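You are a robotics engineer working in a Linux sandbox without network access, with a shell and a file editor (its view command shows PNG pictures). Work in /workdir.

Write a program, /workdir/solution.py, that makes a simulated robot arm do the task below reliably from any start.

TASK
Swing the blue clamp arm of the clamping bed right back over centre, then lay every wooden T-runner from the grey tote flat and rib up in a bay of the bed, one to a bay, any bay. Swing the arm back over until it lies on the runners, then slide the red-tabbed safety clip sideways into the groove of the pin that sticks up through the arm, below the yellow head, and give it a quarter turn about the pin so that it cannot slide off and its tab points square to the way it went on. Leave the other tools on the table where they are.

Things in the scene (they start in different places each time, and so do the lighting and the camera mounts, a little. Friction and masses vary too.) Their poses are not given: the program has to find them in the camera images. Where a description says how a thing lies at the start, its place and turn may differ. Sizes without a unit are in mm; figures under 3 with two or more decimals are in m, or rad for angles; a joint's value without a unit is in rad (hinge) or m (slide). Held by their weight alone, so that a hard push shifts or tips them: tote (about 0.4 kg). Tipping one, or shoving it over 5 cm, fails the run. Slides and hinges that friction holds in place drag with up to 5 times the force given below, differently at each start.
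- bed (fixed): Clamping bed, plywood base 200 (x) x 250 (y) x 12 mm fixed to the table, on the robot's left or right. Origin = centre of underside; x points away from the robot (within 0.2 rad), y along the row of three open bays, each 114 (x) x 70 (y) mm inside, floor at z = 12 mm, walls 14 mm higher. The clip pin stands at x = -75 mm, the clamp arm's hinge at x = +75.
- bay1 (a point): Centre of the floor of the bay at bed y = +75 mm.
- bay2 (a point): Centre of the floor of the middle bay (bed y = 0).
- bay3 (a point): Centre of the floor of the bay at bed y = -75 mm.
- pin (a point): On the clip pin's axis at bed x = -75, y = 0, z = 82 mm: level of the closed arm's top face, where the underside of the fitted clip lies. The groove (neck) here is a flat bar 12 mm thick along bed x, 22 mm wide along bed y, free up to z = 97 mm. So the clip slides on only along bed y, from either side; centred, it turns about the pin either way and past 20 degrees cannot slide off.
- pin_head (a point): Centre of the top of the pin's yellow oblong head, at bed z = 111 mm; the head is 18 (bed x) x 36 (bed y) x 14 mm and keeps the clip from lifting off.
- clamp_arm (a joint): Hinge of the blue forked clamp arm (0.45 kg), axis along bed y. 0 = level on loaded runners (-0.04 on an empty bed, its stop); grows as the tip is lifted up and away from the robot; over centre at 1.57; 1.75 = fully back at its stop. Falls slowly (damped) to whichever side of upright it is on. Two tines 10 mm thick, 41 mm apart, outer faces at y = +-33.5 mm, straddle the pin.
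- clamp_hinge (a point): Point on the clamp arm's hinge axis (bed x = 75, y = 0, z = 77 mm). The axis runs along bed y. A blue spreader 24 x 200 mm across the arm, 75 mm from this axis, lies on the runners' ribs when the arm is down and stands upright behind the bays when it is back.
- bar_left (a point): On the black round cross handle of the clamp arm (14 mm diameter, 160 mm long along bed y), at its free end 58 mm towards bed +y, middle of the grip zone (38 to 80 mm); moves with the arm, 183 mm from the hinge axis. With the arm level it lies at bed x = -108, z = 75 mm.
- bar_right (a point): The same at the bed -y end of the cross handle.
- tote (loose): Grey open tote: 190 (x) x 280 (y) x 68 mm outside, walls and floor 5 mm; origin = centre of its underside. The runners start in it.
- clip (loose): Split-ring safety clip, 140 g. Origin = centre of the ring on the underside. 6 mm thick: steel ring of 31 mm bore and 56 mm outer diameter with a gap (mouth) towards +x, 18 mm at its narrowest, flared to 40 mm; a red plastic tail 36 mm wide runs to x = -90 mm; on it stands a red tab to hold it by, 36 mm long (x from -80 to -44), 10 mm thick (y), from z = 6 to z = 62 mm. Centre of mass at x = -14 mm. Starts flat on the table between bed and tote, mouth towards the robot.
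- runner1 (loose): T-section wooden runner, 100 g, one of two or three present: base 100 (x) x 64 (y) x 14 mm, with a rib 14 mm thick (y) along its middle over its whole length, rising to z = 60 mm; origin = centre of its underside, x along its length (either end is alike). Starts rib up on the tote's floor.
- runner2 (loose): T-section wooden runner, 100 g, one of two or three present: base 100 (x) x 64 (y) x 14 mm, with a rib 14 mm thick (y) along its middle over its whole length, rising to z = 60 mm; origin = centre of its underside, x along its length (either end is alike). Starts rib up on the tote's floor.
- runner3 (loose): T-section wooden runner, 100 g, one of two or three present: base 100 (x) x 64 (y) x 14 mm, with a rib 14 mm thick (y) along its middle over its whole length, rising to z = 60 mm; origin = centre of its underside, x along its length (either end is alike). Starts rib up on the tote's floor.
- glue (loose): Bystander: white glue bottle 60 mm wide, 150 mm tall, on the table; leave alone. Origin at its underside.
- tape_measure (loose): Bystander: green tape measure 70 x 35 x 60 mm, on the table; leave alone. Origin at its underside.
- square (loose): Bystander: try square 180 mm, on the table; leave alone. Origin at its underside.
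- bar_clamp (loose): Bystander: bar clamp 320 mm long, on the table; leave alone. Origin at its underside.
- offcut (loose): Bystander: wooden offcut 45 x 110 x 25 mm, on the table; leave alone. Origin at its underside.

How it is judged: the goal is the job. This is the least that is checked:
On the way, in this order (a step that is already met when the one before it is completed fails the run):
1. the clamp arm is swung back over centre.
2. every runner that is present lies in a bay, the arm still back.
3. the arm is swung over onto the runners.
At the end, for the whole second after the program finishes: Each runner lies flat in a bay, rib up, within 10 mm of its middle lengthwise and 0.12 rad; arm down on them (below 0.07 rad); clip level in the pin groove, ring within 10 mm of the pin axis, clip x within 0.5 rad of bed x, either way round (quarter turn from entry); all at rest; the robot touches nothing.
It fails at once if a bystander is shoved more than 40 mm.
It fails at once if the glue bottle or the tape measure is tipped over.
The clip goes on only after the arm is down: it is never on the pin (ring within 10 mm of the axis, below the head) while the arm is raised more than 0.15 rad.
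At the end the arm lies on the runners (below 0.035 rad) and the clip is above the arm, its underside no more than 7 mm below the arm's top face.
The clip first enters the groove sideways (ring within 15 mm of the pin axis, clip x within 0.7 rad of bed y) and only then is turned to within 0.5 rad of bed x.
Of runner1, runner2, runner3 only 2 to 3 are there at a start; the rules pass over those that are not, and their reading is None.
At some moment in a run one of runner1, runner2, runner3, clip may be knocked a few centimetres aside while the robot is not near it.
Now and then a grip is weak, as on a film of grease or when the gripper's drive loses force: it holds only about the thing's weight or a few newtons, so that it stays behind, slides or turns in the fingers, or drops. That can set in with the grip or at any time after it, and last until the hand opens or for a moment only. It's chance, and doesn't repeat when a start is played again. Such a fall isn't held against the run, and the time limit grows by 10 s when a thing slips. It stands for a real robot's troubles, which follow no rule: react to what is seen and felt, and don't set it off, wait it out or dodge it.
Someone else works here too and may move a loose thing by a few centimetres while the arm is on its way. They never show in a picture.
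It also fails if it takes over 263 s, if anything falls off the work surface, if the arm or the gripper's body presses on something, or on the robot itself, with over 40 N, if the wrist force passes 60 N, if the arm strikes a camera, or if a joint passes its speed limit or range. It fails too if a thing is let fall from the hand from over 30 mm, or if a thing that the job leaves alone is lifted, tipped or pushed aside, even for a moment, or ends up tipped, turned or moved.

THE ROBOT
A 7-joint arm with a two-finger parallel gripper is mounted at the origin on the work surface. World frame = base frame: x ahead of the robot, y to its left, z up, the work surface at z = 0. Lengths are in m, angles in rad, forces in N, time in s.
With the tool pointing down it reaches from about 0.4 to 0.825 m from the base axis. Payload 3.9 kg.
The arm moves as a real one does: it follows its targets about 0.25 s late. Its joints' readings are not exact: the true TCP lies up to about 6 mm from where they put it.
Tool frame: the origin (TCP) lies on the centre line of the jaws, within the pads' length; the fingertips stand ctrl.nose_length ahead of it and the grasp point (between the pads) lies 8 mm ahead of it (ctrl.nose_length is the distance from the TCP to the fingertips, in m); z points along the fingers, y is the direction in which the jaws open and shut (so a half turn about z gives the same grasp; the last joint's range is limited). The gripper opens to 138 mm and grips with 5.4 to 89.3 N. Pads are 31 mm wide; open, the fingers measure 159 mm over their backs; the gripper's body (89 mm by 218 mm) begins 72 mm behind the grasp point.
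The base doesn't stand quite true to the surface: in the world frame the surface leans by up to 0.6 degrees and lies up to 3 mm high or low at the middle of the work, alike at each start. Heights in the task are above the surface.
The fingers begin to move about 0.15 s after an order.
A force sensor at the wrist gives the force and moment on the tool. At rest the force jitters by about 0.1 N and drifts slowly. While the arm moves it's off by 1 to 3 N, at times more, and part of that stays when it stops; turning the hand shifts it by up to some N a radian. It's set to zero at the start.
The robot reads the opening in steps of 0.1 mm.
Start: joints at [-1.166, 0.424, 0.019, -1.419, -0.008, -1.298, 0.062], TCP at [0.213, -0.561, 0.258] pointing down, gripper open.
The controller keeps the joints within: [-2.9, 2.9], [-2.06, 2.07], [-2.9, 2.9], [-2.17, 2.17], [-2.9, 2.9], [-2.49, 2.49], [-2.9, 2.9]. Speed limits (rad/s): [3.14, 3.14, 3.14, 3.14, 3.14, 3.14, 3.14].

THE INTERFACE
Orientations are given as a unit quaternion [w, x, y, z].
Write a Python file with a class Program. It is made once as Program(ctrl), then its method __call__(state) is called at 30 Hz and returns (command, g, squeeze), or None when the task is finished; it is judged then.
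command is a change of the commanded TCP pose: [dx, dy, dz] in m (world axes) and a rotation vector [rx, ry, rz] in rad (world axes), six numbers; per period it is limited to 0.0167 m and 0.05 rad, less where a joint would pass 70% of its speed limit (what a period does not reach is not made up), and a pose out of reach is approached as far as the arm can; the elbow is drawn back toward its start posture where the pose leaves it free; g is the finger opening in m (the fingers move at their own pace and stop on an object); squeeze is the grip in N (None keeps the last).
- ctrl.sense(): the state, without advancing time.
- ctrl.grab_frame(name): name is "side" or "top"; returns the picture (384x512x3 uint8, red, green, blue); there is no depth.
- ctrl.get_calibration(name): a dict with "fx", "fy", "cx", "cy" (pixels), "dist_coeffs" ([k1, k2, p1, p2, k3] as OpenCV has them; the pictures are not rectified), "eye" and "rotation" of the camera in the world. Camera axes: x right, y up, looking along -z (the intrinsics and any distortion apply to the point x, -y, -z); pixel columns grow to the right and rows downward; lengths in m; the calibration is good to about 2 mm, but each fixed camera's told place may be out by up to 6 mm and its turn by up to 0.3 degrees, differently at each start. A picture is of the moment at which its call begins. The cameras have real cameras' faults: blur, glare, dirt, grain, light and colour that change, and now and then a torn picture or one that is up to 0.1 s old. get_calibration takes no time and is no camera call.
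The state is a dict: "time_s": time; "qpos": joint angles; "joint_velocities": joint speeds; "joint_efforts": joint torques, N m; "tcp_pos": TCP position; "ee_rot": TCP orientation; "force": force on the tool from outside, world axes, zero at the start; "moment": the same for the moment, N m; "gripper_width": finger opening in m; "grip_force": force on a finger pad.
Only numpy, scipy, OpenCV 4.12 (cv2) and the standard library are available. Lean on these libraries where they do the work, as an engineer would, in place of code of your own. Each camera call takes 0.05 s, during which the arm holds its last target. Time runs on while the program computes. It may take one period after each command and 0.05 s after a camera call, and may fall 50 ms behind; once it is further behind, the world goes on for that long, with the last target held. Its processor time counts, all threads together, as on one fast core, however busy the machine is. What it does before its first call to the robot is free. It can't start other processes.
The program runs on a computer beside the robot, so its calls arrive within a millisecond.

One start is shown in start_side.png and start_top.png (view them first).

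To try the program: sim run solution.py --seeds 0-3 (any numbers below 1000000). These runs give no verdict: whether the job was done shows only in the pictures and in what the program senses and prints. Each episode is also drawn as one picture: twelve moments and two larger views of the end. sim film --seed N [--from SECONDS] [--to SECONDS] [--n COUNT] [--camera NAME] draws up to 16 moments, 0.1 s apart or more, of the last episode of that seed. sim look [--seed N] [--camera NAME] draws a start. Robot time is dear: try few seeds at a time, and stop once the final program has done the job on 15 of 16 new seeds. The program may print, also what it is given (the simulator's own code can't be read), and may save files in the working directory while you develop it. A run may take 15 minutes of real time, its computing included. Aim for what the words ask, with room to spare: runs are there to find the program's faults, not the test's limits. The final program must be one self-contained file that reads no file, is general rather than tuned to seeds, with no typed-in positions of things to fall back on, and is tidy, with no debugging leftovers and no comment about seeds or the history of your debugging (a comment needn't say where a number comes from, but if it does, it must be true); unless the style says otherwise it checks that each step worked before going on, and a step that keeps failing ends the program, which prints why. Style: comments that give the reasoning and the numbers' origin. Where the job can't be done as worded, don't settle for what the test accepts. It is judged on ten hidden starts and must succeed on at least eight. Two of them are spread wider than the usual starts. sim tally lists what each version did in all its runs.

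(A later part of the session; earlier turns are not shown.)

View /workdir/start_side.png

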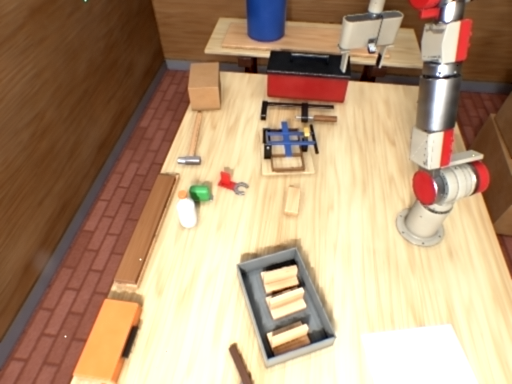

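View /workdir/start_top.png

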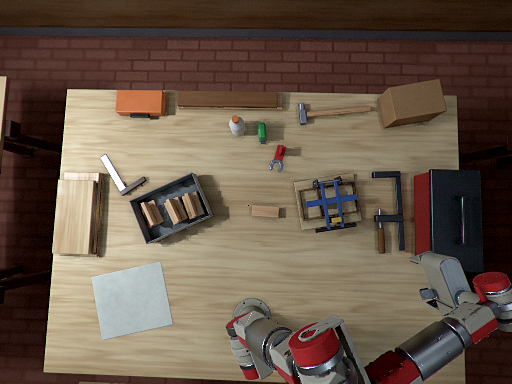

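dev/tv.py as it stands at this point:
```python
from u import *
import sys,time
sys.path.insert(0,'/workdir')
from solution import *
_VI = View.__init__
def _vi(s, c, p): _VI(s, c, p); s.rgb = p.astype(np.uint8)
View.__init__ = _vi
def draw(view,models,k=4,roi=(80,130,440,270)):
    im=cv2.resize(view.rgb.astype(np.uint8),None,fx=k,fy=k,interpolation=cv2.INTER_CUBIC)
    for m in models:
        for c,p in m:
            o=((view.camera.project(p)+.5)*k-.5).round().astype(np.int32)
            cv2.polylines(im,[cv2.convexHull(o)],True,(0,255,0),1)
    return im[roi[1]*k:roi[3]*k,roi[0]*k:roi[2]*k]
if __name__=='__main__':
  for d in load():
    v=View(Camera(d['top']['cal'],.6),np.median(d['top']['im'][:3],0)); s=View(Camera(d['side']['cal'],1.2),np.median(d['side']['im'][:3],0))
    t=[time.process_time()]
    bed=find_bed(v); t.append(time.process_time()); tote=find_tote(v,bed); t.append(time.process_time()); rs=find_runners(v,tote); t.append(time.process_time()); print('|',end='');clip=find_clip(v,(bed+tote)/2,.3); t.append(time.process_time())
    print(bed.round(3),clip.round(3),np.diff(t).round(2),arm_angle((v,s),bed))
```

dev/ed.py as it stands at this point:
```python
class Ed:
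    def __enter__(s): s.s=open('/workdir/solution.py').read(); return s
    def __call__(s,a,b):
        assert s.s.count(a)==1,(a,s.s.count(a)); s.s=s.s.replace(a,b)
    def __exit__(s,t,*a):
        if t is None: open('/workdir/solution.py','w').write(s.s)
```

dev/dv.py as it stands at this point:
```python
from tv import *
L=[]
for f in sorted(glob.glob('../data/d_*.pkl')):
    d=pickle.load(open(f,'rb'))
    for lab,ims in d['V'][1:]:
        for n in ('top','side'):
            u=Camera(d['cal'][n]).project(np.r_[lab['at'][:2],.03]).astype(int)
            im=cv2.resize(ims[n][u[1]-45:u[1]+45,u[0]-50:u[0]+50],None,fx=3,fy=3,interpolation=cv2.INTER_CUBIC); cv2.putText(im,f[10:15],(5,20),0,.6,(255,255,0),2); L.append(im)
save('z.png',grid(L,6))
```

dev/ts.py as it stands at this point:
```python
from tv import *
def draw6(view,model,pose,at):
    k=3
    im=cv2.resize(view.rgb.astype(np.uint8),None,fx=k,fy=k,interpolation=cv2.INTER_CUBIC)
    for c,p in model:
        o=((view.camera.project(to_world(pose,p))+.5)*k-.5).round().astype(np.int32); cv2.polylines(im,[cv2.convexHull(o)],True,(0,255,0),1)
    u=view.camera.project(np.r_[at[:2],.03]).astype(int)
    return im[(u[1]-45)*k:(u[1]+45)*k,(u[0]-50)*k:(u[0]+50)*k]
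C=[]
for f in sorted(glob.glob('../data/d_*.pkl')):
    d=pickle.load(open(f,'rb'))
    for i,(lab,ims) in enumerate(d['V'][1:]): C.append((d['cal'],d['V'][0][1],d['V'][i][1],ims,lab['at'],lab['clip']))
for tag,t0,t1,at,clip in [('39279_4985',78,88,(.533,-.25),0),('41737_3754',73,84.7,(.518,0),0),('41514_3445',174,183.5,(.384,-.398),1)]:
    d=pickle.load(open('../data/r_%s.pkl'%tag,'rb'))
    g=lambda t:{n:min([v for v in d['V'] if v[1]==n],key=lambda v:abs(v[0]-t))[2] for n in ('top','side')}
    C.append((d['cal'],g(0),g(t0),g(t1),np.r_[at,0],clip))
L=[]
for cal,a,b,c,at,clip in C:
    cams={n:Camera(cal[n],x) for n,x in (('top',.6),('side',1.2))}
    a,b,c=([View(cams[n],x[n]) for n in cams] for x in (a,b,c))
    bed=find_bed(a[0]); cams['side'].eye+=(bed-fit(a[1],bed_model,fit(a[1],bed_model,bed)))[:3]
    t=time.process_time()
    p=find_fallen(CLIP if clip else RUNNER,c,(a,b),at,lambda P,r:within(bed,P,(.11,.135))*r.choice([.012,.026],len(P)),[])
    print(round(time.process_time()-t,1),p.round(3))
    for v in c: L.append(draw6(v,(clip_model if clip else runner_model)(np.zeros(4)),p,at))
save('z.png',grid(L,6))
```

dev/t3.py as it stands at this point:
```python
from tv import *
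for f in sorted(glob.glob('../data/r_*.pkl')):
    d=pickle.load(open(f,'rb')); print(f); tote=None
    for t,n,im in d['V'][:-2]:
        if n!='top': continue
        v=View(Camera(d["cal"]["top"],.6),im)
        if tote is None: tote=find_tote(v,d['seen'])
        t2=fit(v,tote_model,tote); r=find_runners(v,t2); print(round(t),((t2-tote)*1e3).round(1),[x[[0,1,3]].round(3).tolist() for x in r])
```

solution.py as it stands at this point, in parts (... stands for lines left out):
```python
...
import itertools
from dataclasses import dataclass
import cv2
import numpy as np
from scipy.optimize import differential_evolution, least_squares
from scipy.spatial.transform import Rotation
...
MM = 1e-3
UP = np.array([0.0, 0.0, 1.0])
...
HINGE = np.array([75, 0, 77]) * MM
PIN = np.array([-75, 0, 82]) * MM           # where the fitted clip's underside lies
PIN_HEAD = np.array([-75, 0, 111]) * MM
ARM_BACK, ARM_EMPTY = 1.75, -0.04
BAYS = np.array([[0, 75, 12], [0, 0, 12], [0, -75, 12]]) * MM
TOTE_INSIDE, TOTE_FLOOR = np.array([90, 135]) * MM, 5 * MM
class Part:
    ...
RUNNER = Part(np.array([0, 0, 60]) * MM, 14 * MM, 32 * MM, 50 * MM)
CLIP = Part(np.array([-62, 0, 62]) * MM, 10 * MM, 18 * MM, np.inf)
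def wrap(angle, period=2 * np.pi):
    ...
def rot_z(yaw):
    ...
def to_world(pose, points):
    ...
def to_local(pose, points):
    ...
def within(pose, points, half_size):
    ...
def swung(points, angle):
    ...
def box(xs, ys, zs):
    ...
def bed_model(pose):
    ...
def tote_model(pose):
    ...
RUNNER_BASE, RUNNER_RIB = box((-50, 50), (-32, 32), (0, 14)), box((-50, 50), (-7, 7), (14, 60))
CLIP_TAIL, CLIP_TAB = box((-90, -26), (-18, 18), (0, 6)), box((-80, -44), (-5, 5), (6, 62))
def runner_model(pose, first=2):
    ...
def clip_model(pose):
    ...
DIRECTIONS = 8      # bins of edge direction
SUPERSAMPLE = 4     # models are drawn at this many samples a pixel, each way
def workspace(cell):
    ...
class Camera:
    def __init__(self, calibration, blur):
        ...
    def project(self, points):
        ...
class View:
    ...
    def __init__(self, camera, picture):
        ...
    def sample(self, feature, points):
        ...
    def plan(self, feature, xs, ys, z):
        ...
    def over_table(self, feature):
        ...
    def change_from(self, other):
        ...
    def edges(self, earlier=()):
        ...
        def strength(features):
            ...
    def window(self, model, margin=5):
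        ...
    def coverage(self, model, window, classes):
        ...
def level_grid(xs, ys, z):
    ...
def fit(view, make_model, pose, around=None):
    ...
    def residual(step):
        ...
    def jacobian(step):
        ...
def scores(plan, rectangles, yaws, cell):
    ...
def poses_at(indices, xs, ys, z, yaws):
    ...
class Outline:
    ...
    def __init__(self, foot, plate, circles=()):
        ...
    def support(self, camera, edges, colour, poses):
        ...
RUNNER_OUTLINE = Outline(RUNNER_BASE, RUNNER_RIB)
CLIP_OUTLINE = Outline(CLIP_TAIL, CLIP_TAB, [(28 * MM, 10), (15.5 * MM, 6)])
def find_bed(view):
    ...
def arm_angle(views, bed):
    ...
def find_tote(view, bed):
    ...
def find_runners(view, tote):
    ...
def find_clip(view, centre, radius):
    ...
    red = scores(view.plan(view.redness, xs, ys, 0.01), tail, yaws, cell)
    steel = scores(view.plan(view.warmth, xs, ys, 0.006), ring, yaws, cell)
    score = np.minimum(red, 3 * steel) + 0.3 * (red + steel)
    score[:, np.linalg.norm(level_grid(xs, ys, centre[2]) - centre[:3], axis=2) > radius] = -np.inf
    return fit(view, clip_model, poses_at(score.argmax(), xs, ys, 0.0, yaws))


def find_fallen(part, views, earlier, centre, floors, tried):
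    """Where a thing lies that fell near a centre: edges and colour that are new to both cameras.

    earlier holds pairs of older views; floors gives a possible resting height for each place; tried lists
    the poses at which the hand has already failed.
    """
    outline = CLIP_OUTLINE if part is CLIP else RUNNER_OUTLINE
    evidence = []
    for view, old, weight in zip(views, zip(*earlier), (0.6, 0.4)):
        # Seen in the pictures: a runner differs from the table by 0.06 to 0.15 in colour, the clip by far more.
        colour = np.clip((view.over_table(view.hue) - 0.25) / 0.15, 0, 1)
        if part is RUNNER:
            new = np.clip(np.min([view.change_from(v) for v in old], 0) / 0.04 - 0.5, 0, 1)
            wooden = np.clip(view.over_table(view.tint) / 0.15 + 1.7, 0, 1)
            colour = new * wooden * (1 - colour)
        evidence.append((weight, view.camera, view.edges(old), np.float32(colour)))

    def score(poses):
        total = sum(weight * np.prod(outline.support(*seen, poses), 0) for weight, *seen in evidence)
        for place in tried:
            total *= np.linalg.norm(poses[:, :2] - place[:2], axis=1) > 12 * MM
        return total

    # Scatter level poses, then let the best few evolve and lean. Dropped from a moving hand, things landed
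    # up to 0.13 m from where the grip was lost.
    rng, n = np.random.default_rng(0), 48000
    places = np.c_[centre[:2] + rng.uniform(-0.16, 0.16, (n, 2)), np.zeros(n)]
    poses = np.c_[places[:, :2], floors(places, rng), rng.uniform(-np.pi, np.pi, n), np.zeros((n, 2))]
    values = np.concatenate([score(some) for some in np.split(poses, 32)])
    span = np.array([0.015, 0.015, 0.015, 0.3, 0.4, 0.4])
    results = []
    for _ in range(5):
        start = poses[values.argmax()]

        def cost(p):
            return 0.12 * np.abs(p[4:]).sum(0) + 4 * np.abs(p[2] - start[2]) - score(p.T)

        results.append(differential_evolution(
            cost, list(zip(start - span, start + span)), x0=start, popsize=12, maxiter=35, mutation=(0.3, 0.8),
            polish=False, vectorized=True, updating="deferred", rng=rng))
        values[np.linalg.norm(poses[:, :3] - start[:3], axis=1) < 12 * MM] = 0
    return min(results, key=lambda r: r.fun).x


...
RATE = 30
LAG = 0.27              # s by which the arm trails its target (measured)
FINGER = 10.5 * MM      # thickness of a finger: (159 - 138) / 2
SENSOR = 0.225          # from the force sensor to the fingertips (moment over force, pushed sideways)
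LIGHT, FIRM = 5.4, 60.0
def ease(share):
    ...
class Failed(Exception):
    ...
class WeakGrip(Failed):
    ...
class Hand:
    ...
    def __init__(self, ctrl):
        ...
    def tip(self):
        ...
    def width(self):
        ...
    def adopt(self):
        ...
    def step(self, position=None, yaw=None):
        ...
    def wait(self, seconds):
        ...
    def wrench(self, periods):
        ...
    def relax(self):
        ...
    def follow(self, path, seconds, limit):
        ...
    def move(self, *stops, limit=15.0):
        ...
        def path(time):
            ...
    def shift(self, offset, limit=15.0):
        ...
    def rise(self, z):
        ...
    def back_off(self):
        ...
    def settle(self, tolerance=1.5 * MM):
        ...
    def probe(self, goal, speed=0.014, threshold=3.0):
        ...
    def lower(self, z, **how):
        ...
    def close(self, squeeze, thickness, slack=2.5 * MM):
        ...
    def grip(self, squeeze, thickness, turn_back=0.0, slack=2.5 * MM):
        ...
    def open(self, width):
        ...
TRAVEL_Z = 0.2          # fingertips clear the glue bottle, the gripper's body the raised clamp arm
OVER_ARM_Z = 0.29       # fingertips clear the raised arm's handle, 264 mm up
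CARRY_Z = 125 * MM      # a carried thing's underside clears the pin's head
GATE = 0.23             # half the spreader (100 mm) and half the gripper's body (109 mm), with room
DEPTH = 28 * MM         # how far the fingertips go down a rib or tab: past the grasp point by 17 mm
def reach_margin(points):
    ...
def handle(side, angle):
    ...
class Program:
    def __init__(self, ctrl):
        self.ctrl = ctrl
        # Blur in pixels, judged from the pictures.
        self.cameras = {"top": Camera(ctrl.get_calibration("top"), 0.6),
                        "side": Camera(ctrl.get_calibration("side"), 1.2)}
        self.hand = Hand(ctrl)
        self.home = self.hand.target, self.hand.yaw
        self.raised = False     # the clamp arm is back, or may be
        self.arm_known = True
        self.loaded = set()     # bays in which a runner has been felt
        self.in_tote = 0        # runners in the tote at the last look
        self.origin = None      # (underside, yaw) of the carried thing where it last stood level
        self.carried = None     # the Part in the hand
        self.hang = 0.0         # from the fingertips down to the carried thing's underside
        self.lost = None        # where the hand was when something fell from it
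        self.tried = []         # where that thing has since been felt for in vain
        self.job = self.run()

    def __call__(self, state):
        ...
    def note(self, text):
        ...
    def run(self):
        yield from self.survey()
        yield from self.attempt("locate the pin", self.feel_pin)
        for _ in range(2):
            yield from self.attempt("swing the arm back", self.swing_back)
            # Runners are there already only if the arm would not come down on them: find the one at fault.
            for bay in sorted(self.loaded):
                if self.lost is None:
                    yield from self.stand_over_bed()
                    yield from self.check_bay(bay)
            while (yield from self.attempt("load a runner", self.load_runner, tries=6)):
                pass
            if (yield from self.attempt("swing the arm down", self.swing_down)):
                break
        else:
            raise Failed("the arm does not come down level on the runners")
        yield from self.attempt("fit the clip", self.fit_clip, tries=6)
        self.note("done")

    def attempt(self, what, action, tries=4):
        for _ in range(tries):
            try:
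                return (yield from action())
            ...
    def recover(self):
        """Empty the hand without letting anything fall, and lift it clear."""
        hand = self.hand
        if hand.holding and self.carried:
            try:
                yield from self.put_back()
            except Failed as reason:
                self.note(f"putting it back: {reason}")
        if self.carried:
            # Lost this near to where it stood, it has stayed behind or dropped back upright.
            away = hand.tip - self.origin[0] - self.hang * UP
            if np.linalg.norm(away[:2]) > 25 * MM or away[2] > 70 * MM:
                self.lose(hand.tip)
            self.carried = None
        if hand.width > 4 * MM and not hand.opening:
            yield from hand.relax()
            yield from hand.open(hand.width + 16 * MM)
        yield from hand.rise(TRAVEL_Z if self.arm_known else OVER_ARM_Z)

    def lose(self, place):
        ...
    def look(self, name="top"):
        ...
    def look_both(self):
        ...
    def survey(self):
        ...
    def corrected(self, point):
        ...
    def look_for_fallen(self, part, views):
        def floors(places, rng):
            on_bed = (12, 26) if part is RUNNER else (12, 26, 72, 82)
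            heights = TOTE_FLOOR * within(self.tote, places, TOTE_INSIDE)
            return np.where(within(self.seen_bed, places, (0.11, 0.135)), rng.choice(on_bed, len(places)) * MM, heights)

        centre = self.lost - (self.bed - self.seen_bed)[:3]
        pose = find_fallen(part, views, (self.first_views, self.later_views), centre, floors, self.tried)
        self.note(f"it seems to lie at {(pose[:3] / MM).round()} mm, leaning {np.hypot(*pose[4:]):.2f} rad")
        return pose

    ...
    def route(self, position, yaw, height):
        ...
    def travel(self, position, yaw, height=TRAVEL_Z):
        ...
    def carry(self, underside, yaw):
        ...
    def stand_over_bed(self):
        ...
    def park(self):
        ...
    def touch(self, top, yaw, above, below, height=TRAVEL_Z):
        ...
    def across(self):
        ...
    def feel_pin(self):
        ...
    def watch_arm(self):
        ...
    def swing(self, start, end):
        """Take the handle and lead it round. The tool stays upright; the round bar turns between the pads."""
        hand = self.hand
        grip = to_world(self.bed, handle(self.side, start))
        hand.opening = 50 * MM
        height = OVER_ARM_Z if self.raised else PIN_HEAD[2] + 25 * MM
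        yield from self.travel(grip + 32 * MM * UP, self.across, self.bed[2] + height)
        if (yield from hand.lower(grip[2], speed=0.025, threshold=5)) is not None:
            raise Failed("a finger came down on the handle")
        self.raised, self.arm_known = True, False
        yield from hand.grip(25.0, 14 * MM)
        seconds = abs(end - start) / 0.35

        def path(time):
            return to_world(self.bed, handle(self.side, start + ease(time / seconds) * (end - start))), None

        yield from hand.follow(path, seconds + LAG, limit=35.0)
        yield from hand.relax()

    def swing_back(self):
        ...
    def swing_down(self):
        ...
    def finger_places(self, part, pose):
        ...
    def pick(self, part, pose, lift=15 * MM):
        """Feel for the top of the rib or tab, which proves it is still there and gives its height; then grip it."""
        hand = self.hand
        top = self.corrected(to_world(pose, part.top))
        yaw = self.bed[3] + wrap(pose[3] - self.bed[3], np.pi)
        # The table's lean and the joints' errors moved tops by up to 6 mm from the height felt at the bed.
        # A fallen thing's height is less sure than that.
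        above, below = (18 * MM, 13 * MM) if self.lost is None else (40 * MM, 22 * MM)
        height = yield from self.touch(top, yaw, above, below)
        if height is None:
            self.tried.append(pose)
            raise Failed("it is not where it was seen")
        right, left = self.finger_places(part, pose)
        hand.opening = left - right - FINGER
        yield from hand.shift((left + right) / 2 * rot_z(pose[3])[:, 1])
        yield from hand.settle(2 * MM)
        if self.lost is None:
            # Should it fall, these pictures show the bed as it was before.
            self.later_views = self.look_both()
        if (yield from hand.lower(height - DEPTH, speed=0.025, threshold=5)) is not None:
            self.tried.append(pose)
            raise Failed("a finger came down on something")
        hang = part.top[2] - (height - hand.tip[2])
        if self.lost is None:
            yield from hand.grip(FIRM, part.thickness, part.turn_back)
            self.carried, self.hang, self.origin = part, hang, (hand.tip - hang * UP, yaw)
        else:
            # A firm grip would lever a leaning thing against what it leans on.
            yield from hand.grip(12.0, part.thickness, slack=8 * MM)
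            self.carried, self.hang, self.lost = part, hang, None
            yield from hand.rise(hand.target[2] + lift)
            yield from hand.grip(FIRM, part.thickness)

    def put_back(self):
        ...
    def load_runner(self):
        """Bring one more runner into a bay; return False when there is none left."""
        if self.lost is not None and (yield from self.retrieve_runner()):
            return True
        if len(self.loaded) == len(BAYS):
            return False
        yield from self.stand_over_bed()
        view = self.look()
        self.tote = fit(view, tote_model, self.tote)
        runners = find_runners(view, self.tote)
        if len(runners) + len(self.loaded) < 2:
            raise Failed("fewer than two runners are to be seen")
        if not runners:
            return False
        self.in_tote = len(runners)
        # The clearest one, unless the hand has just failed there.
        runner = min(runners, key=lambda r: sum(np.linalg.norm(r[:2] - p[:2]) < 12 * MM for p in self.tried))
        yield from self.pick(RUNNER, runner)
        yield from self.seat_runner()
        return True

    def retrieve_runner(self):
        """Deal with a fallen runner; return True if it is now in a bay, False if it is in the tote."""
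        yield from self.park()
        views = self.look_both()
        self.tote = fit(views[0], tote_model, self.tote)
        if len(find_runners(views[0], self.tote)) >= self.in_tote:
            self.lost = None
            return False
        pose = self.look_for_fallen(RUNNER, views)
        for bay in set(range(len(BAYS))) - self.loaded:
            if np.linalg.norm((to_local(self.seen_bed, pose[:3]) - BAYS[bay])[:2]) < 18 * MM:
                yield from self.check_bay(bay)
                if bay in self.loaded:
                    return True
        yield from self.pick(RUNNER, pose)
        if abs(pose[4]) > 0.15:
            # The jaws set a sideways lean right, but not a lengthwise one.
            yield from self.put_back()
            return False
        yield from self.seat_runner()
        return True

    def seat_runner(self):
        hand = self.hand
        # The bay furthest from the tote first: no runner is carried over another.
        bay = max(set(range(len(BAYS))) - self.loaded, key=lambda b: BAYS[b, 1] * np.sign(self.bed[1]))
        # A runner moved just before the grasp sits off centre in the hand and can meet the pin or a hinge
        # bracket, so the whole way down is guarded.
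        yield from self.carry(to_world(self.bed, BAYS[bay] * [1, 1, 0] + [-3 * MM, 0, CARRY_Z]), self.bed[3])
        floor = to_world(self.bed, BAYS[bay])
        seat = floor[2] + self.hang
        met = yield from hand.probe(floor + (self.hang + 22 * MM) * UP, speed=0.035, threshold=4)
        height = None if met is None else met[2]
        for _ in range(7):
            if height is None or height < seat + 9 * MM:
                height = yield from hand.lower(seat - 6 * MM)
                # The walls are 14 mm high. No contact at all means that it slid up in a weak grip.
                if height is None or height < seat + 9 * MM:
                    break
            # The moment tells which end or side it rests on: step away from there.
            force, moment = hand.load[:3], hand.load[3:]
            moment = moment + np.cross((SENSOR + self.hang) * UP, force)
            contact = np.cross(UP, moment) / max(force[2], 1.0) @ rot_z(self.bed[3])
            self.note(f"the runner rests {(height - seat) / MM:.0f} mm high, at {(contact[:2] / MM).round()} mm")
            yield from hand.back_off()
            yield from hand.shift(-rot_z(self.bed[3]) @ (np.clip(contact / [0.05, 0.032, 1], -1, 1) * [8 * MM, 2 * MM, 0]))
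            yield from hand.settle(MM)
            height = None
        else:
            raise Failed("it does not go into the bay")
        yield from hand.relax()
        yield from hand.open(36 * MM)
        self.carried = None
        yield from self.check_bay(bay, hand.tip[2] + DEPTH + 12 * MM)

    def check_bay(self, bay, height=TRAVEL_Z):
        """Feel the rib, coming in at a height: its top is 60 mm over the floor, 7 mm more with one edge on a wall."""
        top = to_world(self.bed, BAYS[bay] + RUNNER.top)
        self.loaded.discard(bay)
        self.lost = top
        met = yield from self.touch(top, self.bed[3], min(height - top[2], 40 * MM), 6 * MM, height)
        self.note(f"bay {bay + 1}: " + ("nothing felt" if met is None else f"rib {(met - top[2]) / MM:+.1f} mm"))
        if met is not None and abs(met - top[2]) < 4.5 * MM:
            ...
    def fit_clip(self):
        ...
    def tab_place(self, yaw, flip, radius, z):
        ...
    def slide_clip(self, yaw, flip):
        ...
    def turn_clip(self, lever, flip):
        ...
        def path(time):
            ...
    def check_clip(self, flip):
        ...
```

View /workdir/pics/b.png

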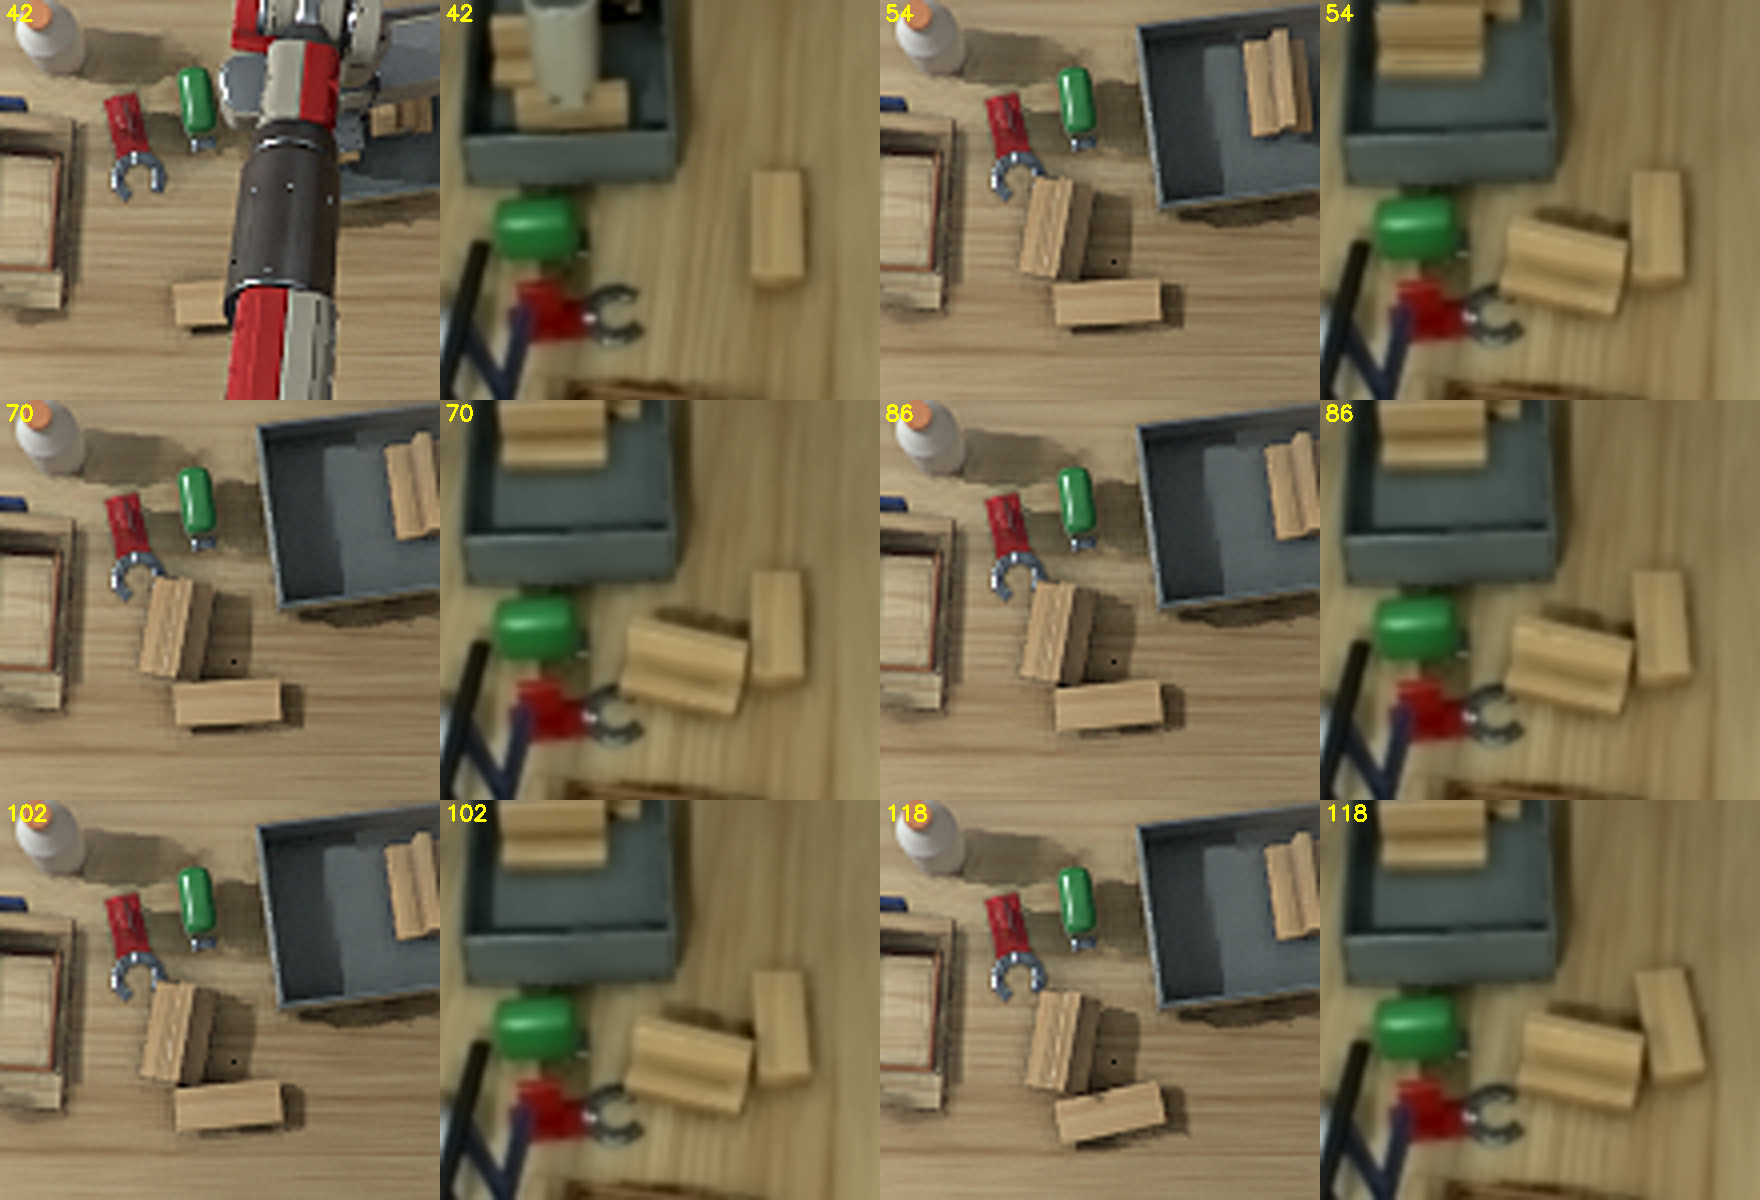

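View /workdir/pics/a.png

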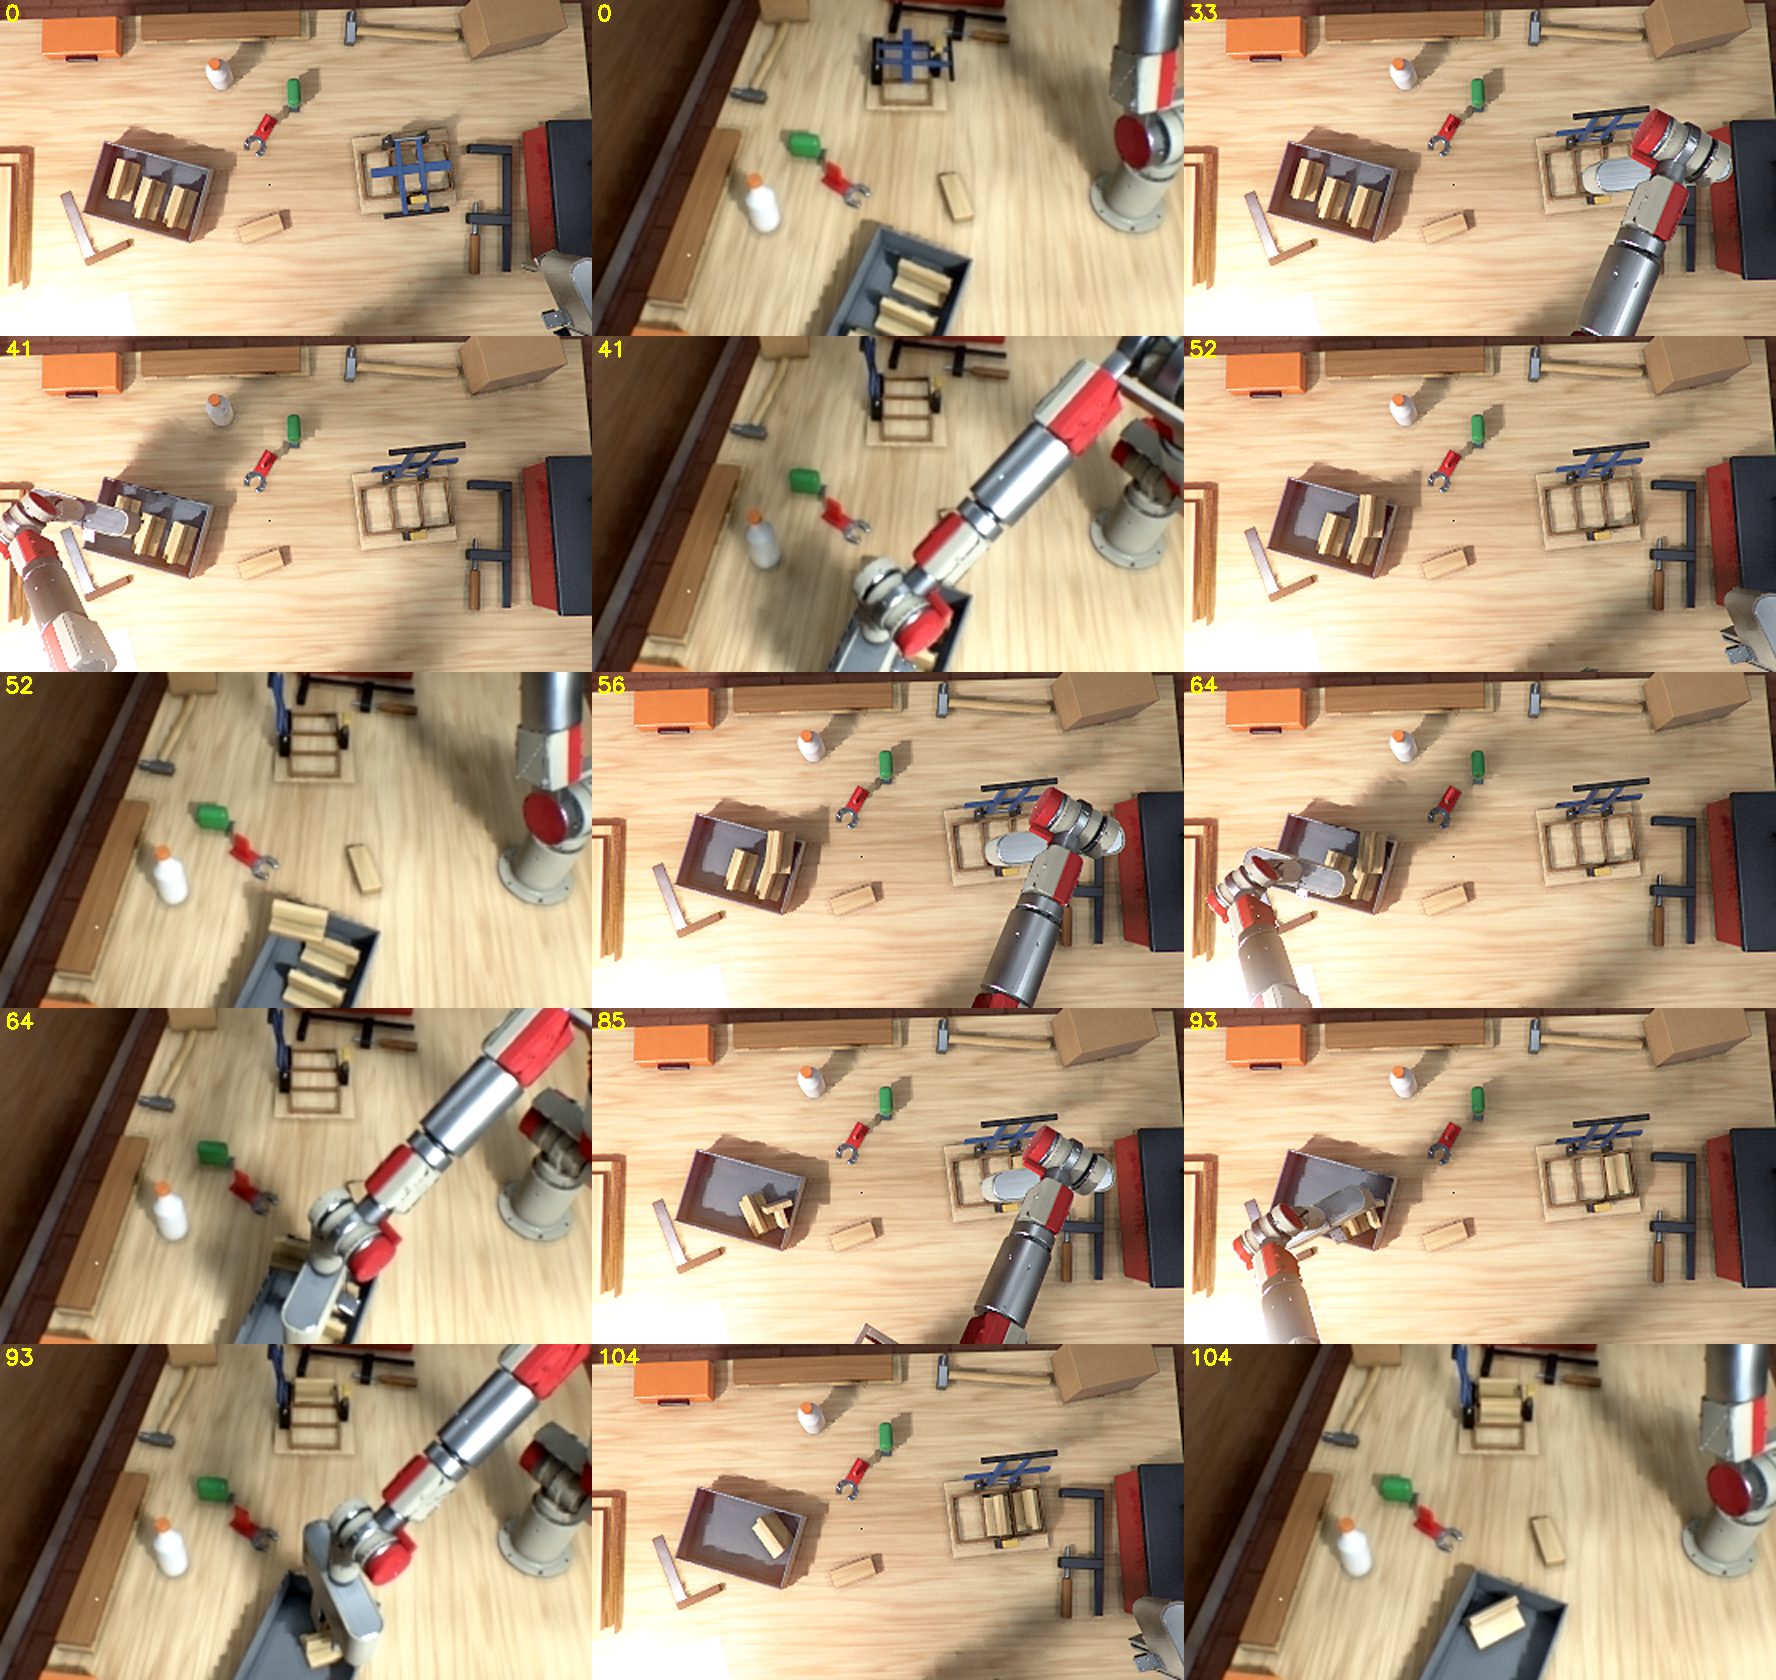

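```bash
cd /workdir/dev; cat > bench.py <<'E'
from tv import *
import solution as S, inspect, multiprocessing as mp
C=[]
for f in sorted(glob.glob('../data/d_*.pkl')):
    d=pickle.load(open(f,'rb'))
    for i,(lab,ims) in enumerate(d['V'][1:]):
        if not lab['clip']: C.append((d['cal'],d['V'][0][1],d['V'][i][1],ims,lab['at']))
for tag,t0,t1,at in [('39279_4985',78,88,(.533,-.25)),('41737_3754',73,84.7,(.518,0)),('41784_1513',42,53.6,(.54,.05)),('41784_1513',42,69.6,(.54,.05)),('41784_1513',155,170.4,(.528,.29)),('43061_4540',93,104,(.486,-.3))]:
    d=pickle.load(open('../data/r_%s.pkl'%tag,'rb'))
    g=lambda t:{n:min([v for v in d['V'] if v[1]==n],key=lambda v:abs(v[0]-t))[2] for n in ('top','side')}
    C.append((d['cal'],g(0),g(t0),g(t1),np.r_[at,0]))
src=inspect.getsource(S.find_fallen)
def var(*reps):
    s=src
    for a,b in reps: assert a in s,a; s=s.replace(a,b)
    ns=dict(vars(S)); exec(s,ns); return ns['find_fallen']
P="weight * np.prod(outline.support(*seen, poses), 0)"
soft=lambda k:(P,"weight * (lambda e,c: e*(%f+(1-%f)*c))(*outline.support(*seen, poses))"%(k,k))
N="new = np.clip(np.min([view.change_from(v) for v in old], 0) / 0.04 - 0.5, 0, 1)"
lum=lambda k:(N,"new = np.clip(np.min([np.maximum(view.change_from(v), np.minimum(%f,.4*np.abs(view.over_table(view.light-v.light)))) for v in old], 0) / 0.04 - 0.5, 0, 1)"%k)
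V=[var(),var(soft(.3)),var(soft(.5)),var(lum(.04)),var(lum(.04),soft(.3)),var(soft(.3),("(0.6, 0.4)","(0.5,0.5)"),("/ 0.04 - 0.5","/ 0.03 - 0.4"))]
def go(c):
    cal,a,b,c,at=c
    cams={n:Camera(cal[n],x) for n,x in (('top',.6),('side',1.2))}
    a,b,c=([View(cams[n],x[n]) for n in cams] for x in (a,b,c))
    bed=find_bed(a[0]); cams['side'].eye+=(bed-fit(a[1],bed_model,fit(a[1],bed_model,bed)))[:3]
    out=[];row=[]
    for f in V:
        p=f(RUNNER,c,(a,b),at,lambda P,r:within(bed,P,(.11,.135))*r.choice([.012,.026],len(P)),[])
        v=c[0]; k=4; im=cv2.resize(v.rgb,None,fx=k,fy=k,interpolation=cv2.INTER_CUBIC)
        for q in (box((-50,50),(-7,7),(60,)),box((-50,50),(-32,32),(14,))):
            o=((v.camera.project(to_world(p,q))+.5)*k-.5).round().astype(np.int32); cv2.polylines(im,[cv2.convexHull(o)],True,(0,255,0),1)
        if not row: u=v.camera.project(p[:3]+[0,0,.03]).astype(int)
        row.append(im[(u[1]-20)*k:(u[1]+20)*k,(u[0]-16)*k:(u[0]+16)*k])
    row.insert(0,cv2.resize(v.rgb[u[1]-20:u[1]+20,u[0]-16:u[0]+16],None,fx=k,fy=k,interpolation=cv2.INTER_CUBIC))
    return np.vstack(row)
save('z.png',np.hstack(mp.Pool(4).map(go,C)))
E
OMP_NUM_THREADS=1 python3 bench.py
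```

View /workdir/pics/z.png

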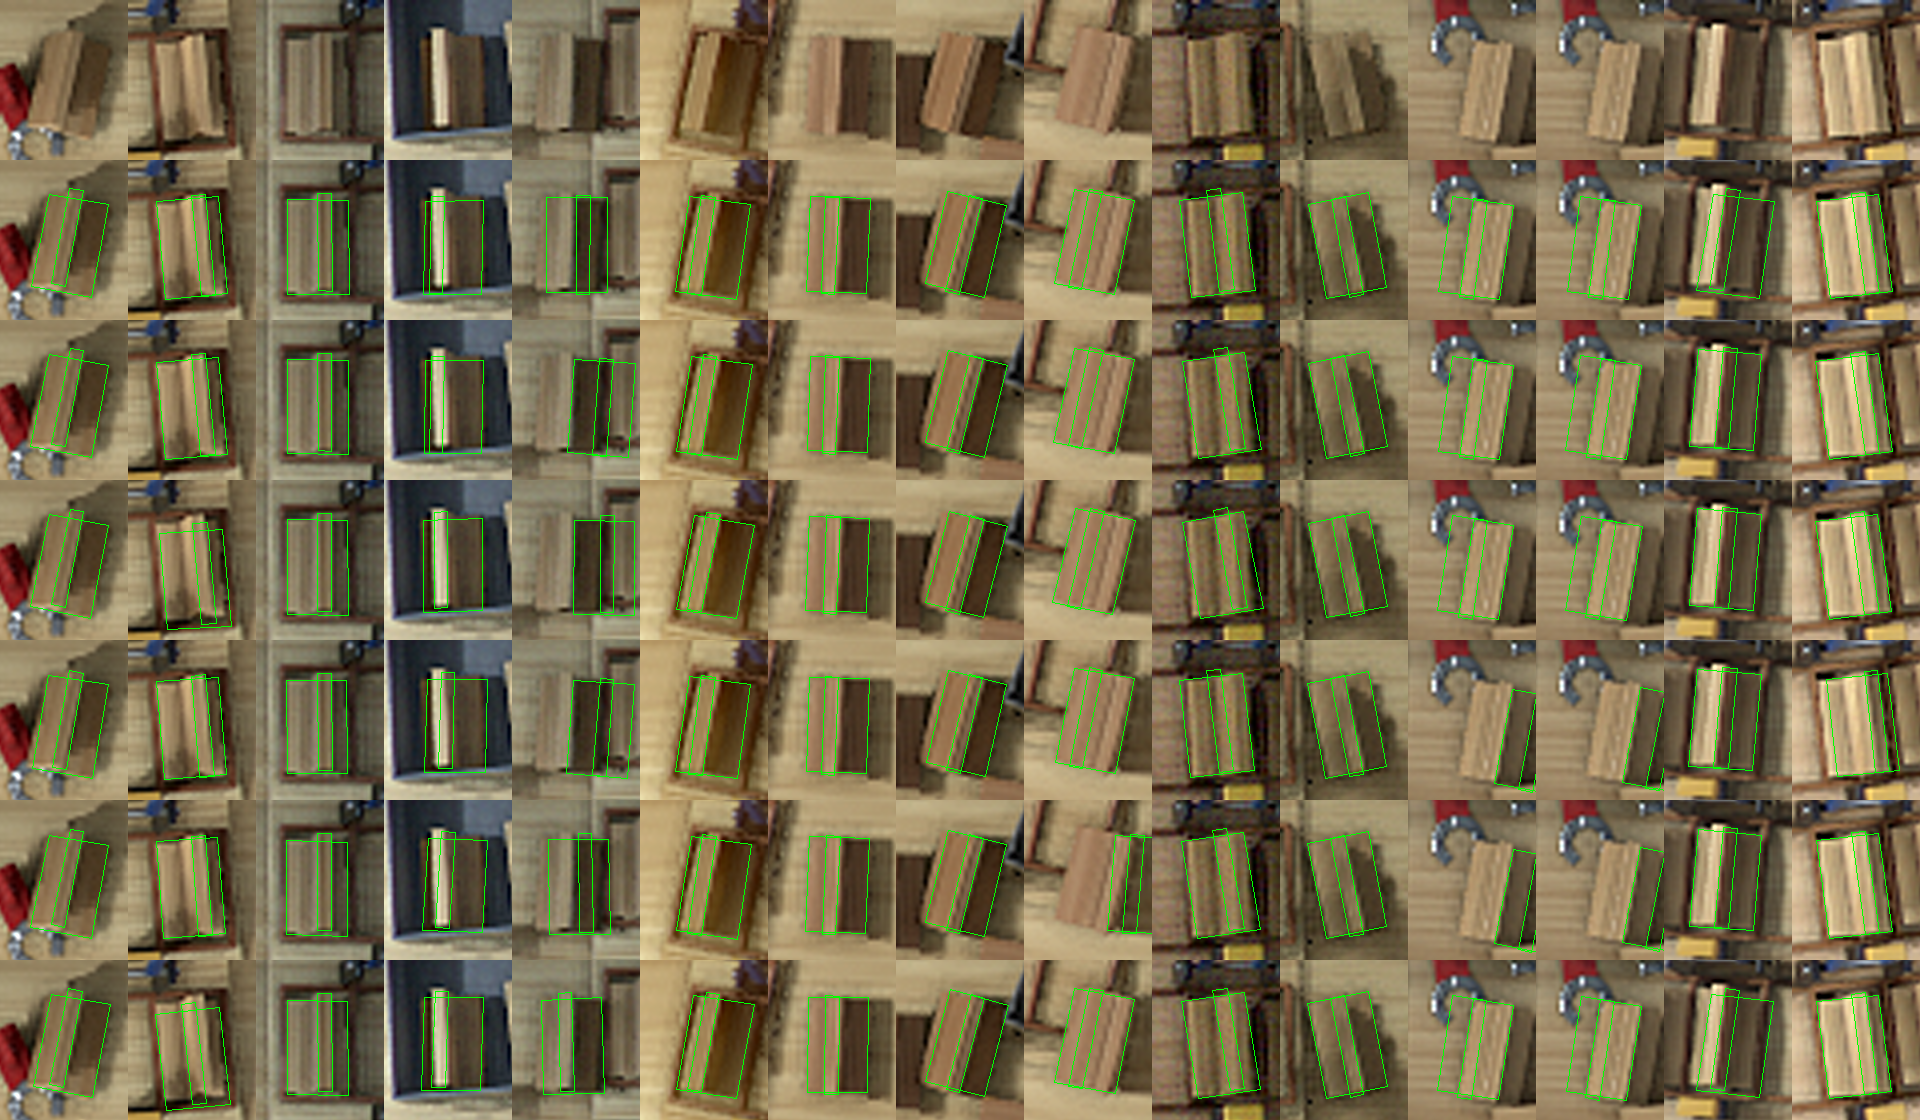

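```bash
cd /workdir/dev; python3 - <<'E'
from ed import Ed
with Ed() as rep:
    rep("        self.in_tote = 0        # runners in the tote at the last look\n","        self.total = 2          # there are two runners, or three if so many have been seen\n")
    rep('''        if len(runners) + len(self.loaded) < 2:
            raise Failed("fewer than two runners are to be seen")
        if not runners:
            return False
        self.in_tote = len(runners)
''','''        self.total = min(max(self.total, len(runners) + len(self.loaded)), len(BAYS))
        if len(self.loaded) == self.total:
            return False
        if not runners:
            self.lose(self.corrected(self.tote[:3]))
            raise Failed("a runner is missing")
''')
    rep('''        if len(find_runners(views[0], self.tote)) >= self.in_tote:
            self.lost = None
            return False
        pose = self.look_for_fallen(RUNNER, views)
''','''        pose = self.look_for_fallen(RUNNER, views)
        perched = pose[2] > 40 * MM and not self.tried
        if not perched and len(find_runners(views[0], self.tote)) + len(self.loaded) >= self.total:
            self.lost = None
            return False
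''')
    rep('''            on_bed = (12, 26) if part is RUNNER else (12, 26, 72, 82)
            heights = TOTE_FLOOR * within(self.tote, places, TOTE_INSIDE)
            return np.where(within(self.seen_bed, places, (0.11, 0.135)), rng.choice(on_bed, len(places)) * MM, heights)
''','''            # The tote's floor or its rim and the ribs in it; the bed's base, its walls, its ribs or its arm.
            in_tote = rng.choice((5, 66), len(places)) * within(self.tote, places, TOTE_INSIDE + 5 * MM)
            on_bed = rng.choice((12, 26) if part is RUNNER else (12, 26, 72, 82), len(places))
            return np.where(within(self.seen_bed, places, (0.11, 0.135)), on_bed, in_tote) * MM
''')
    a=rep.s.index("        # The table's lean and the joints' errors moved"); b=rep.s.index("        hand.opening = left - right")
    rep.s=rep.s[:a]+'''        if self.lost is None:
            # The table's lean and the joints' errors put tops up to 6 mm from where the bed's height says.
            height = yield from self.touch(top, yaw, 18 * MM, 13 * MM)
            right, left = self.finger_places(part, pose)
        else:
            # Wood on wood is seen less surely: feel from higher up, and to either side as well.
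            for aside in (0.0, 26 * MM, -26 * MM):
                clear = top[2] + 35 * MM if aside else TRAVEL_Z
                height = yield from self.touch(top + aside * rot_z(yaw)[:, 1], yaw, 35 * MM, 22 * MM, clear)
                if height is not None:
                    break
            right, left = 1.2 * np.array(self.finger_places(part, pose))
        if height is None:
            self.tried.append(pose)
            raise Failed("it is not where it was seen")
'''+rep.s[b:]
    a=rep.s.index("        met = yield from hand.probe(floor"); b=rep.s.index("        yield from hand.relax()\n        yield from hand.open(36")
    rep.s=rep.s[:a]+'''        met = yield from hand.probe(floor + (self.hang + 22 * MM) * UP, speed=0.035, threshold=4)
        height = (yield from hand.lower(seat - 6 * MM)) if met is None else met[2]
        moved = 0.0
        for steps in itertools.count():
            # The walls are 14 mm high. No contact at all means that the rib slid up in a weak grip.
            if height is None or height < seat + 9 * MM:
                break
            # The moment tells where it rests.
            force, moment = hand.load[:3], hand.load[3:]
            moment = moment + np.cross((SENSOR + self.hang) * UP, force)
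            x, y, _ = np.cross(UP, moment) / max(force[2], 1.0) @ rot_z(self.bed[3])
            self.note(f"the runner rests {(height - seat) / MM:.0f} mm high, at x {x / MM:.0f}, y {y / MM:.0f} mm")
            if height > seat + 30 * MM and abs(x) < 30 * MM:
                self.lose(floor)
                raise Failed("something lies in the bay")
            if steps == 6:
                raise Failed("it does not go into the bay")
            # Sideways the jaws and the pin have placed it to a millimetre or so, so the ends are suspected first.
            # A step is less than the bay's 14 mm of lengthwise play.
            if abs(x) > 30 * MM and (x * moved <= 0 and steps < 4 or abs(y) < 20 * MM):
                step = np.array([-np.sign(x) * 9 * MM, 0, 0])
            else:
                step = np.array([-moved / 2 * (x * moved > 0), -np.sign(y) * 2.5 * MM, 0])
            moved = step[0]
            yield from hand.back_off()
            yield from hand.shift(rot_z(self.bed[3]) @ step)
            yield from hand.settle(MM)
            if height > seat + 30 * MM:
                height = yield from hand.lower(seat + 22 * MM, speed=0.03, threshold=4)
            if height is None or height < seat + 22 * MM:
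                height = yield from hand.lower(seat - 6 * MM)
'''+rep.s[b:]
E
cat > glue.py <<'E'
from tv import *
import multiprocessing as mp
S=[(d['top']['cal'],np.median(d['top']['im'][:3],0)) for d in load()]
seen={round(c['eye'][0],5) for c,_ in S}
for f in glob.glob('../data/r_*.pkl')+glob.glob('../data/d_*.pkl'):
    d=pickle.load(open(f,'rb')); c=d['cal']['top']
    if round(c['eye'][0],5) in seen: continue
    seen.add(round(c['eye'][0],5)); S.append((c,d['V'][0][2] if '/r_' in f else d['V'][0][1]['top']))
def go(a):
    v=View(Camera(a[0],.6),a[1]); bed=find_bed(v); tote=find_tote(v,bed); rs=find_runners(v,tote); clip=find_clip(v,(bed+tote)/2,.3)
    xs,ys=np.arange(.6,.86,.003),np.arange(-.35,.35,.003)
    m=cv2.GaussianBlur(v.plan(np.minimum(v.over_table(v.hue),v.over_table(v.tint)),xs,ys,.14),(0,0),2); j,i=np.unravel_index(m.argmax(),m.shape); g=np.array([xs[i],ys[j],0])
    def cl(top,yaw):
        q=to_local(np.r_[top,yaw],g); return np.hypot(q[0],max(abs(q[1])-.065,0))-.045
    return bed.round(2),tote.round(2),g[:2].round(3),round(m.max(),2),'axis-to-body mm: runner',round(1e3*min(cl(r[:3],r[3]) for r in rs)),'clip',round(1e3*cl(to_world(clip,CLIP.top),clip[3])),clip.round(2)
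for r in mp.Pool(4).map(go,S): print(*r)
E
OMP_NUM_THREADS=1 python3 glue.py
```

```text
[ 0.53  0.18  0.   -0.2 ] [ 0.58 -0.3   0.    0.15] [0.792 0.085] 0.3 axis-to-body mm: runner 285 clip 225 [ 0.48 -0.07  0.   -3.  ]
[ 0.54 -0.25  0.    0.18] [0.59 0.2  0.   2.59] [ 0.813 -0.059] 0.14 axis-to-body mm: runner 269 clip 111 [ 0.58 -0.04  0.   -2.74]
[ 0.52 -0.25  0.    0.03] [0.43 0.22 0.   0.27] [0.801 0.094] 0.26 axis-to-body mm: runner 305 clip 116 [ 0.59  0.03  0.   -2.9 ]
[ 0.48  0.35  0.   -0.17] [ 0.51 -0.19  0.    0.21] [0.831 0.256] 0.27 axis-to-body mm: runner 410 clip 235 [ 0.51  0.1   0.   -3.06]
[ 0.52  0.33  0.   -0.17] [ 0.49 -0.3   0.    2.83] [0.807 0.349] 0.25 axis-to-body mm: runner 527 clip 287 [ 0.63 -0.03  0.   -3.18]
[ 0.52 -0.18  0.   -0.09] [0.48 0.35 0.   2.96] [0.795 0.106] 0.12 axis-to-body mm: runner 320 clip 141 [ 0.55  0.05  0.   -3.09]
[ 0.45  0.32  0.   -0.05] [ 0.64 -0.2   0.    3.08] [0.774 0.112] 0.27 axis-to-body mm: runner 243 clip 193 [ 0.47  0.08  0.   -3.12]
[0.53 0.34 0.   0.12] [ 0.45 -0.33  0.    3.04] [0.801 0.106] 0.3 axis-to-body mm: runner 395 clip 204 [ 0.51 -0.01  0.   -2.82]
[ 0.51 -0.34  0.   -0.11] [0.53 0.28 0.   0.31] [0.744 0.157] 0.32 axis-to-body mm: runner 131 clip 153 [ 0.64 -0.1   0.   -3.08]
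[ 0.44 -0.33  0.    0.11] [0.64 0.3  0.   0.37] [0.828 0.076] 0.18 axis-to-body mm: runner 121 clip 234 [ 0.49  0.08  0.   -3.1 ]
[ 0.53  0.26  0.   -0.14] [ 0.56 -0.29  0.    3.06] [0.771 0.073] 0.28 axis-to-body mm: runner 240 clip 114 [ 0.58 -0.09  0.   -3.19]
[ 0.52  0.32  0.   -0.19] [ 0.47 -0.32  0.    2.73] [0.771 0.109] 0.1 axis-to-body mm: runner 328 clip 171 [0.48 0.02 0.   2.9 ]
[ 0.53  0.29  0.   -0.04] [ 0.64 -0.18  0.    0.14] [0.825 0.091] 0.19 axis-to-body mm: runner 201 clip 149 [ 0.56  0.09  0.   -2.9 ]
[ 0.51 -0.34  0.    0.08] [0.47 0.32 0.   2.86] [0.765 0.133] 0.26 axis-to-body mm: runner 301 clip 67 [0.58 0.05 0.   2.6 ]
[ 0.52 -0.2   0.    0.18] [0.62 0.23 0.   2.91] [0.816 0.172] 0.16 axis-to-body mm: runner 94 clip 145 [ 0.6   0.    0.   -2.99]
[ 0.55 -0.25  0.   -0.01] [0.46 0.23 0.   0.16] [0.798 0.121] 0.21 axis-to-body mm: runner 279 clip 101 [ 0.64 -0.05  0.   -2.97]
[0.45 0.31 0.   0.06] [ 0.65 -0.24  0.    2.99] [0.798 0.16 ] 0.35 axis-to-body mm: runner 242 clip 65 [ 0.64  0.08  0.   -2.94]
[0.52 0.16 0.   0.04] [ 0.54 -0.27  0.    2.73] [0.819 0.037] 0.34 axis-to-body mm: runner 229 clip 67 [ 0.65 -0.01  0.   -2.91]
[ 0.48 -0.32  0.   -0.07] [0.54 0.38 0.   0.19] [0.807 0.136] 0.25 axis-to-body mm: runner 213 clip 251 [ 0.45  0.08  0.   -2.83]
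[ 0.52 -0.35  0.   -0.1 ] [0.61 0.26 0.   2.85] [0.777 0.112] 0.25 axis-to-body mm: runner 148 clip 155 [ 0.54 -0.    0.   -2.79]
[ 0.48  0.33  0.   -0.16] [ 0.51 -0.15  0.    2.78] [0.777 0.157] 0.24 axis-to-body mm: runner 221 clip 111 [ 0.58  0.05  0.   -2.68]
[ 0.54 -0.26  0.    0.06] [0.58 0.33 0.   0.01] [0.792 0.112] 0.26 axis-to-body mm: runner 188 clip 195 [ 0.48  0.07  0.   -2.67]
[ 0.53  0.27  0.   -0.16] [ 0.45 -0.23  0.    2.74] [0.804 0.148] 0.21 axis-to-body mm: runner 332 clip 244 [0.44 0.09 0.   2.9 ]
[ 0.55 -0.34  0.    0.01] [0.6  0.23 0.   0.1 ] [0.78  0.115] 0.22 axis-to-body mm: runner 130 clip 258 [ 0.44 -0.07  0.    2.76]
```

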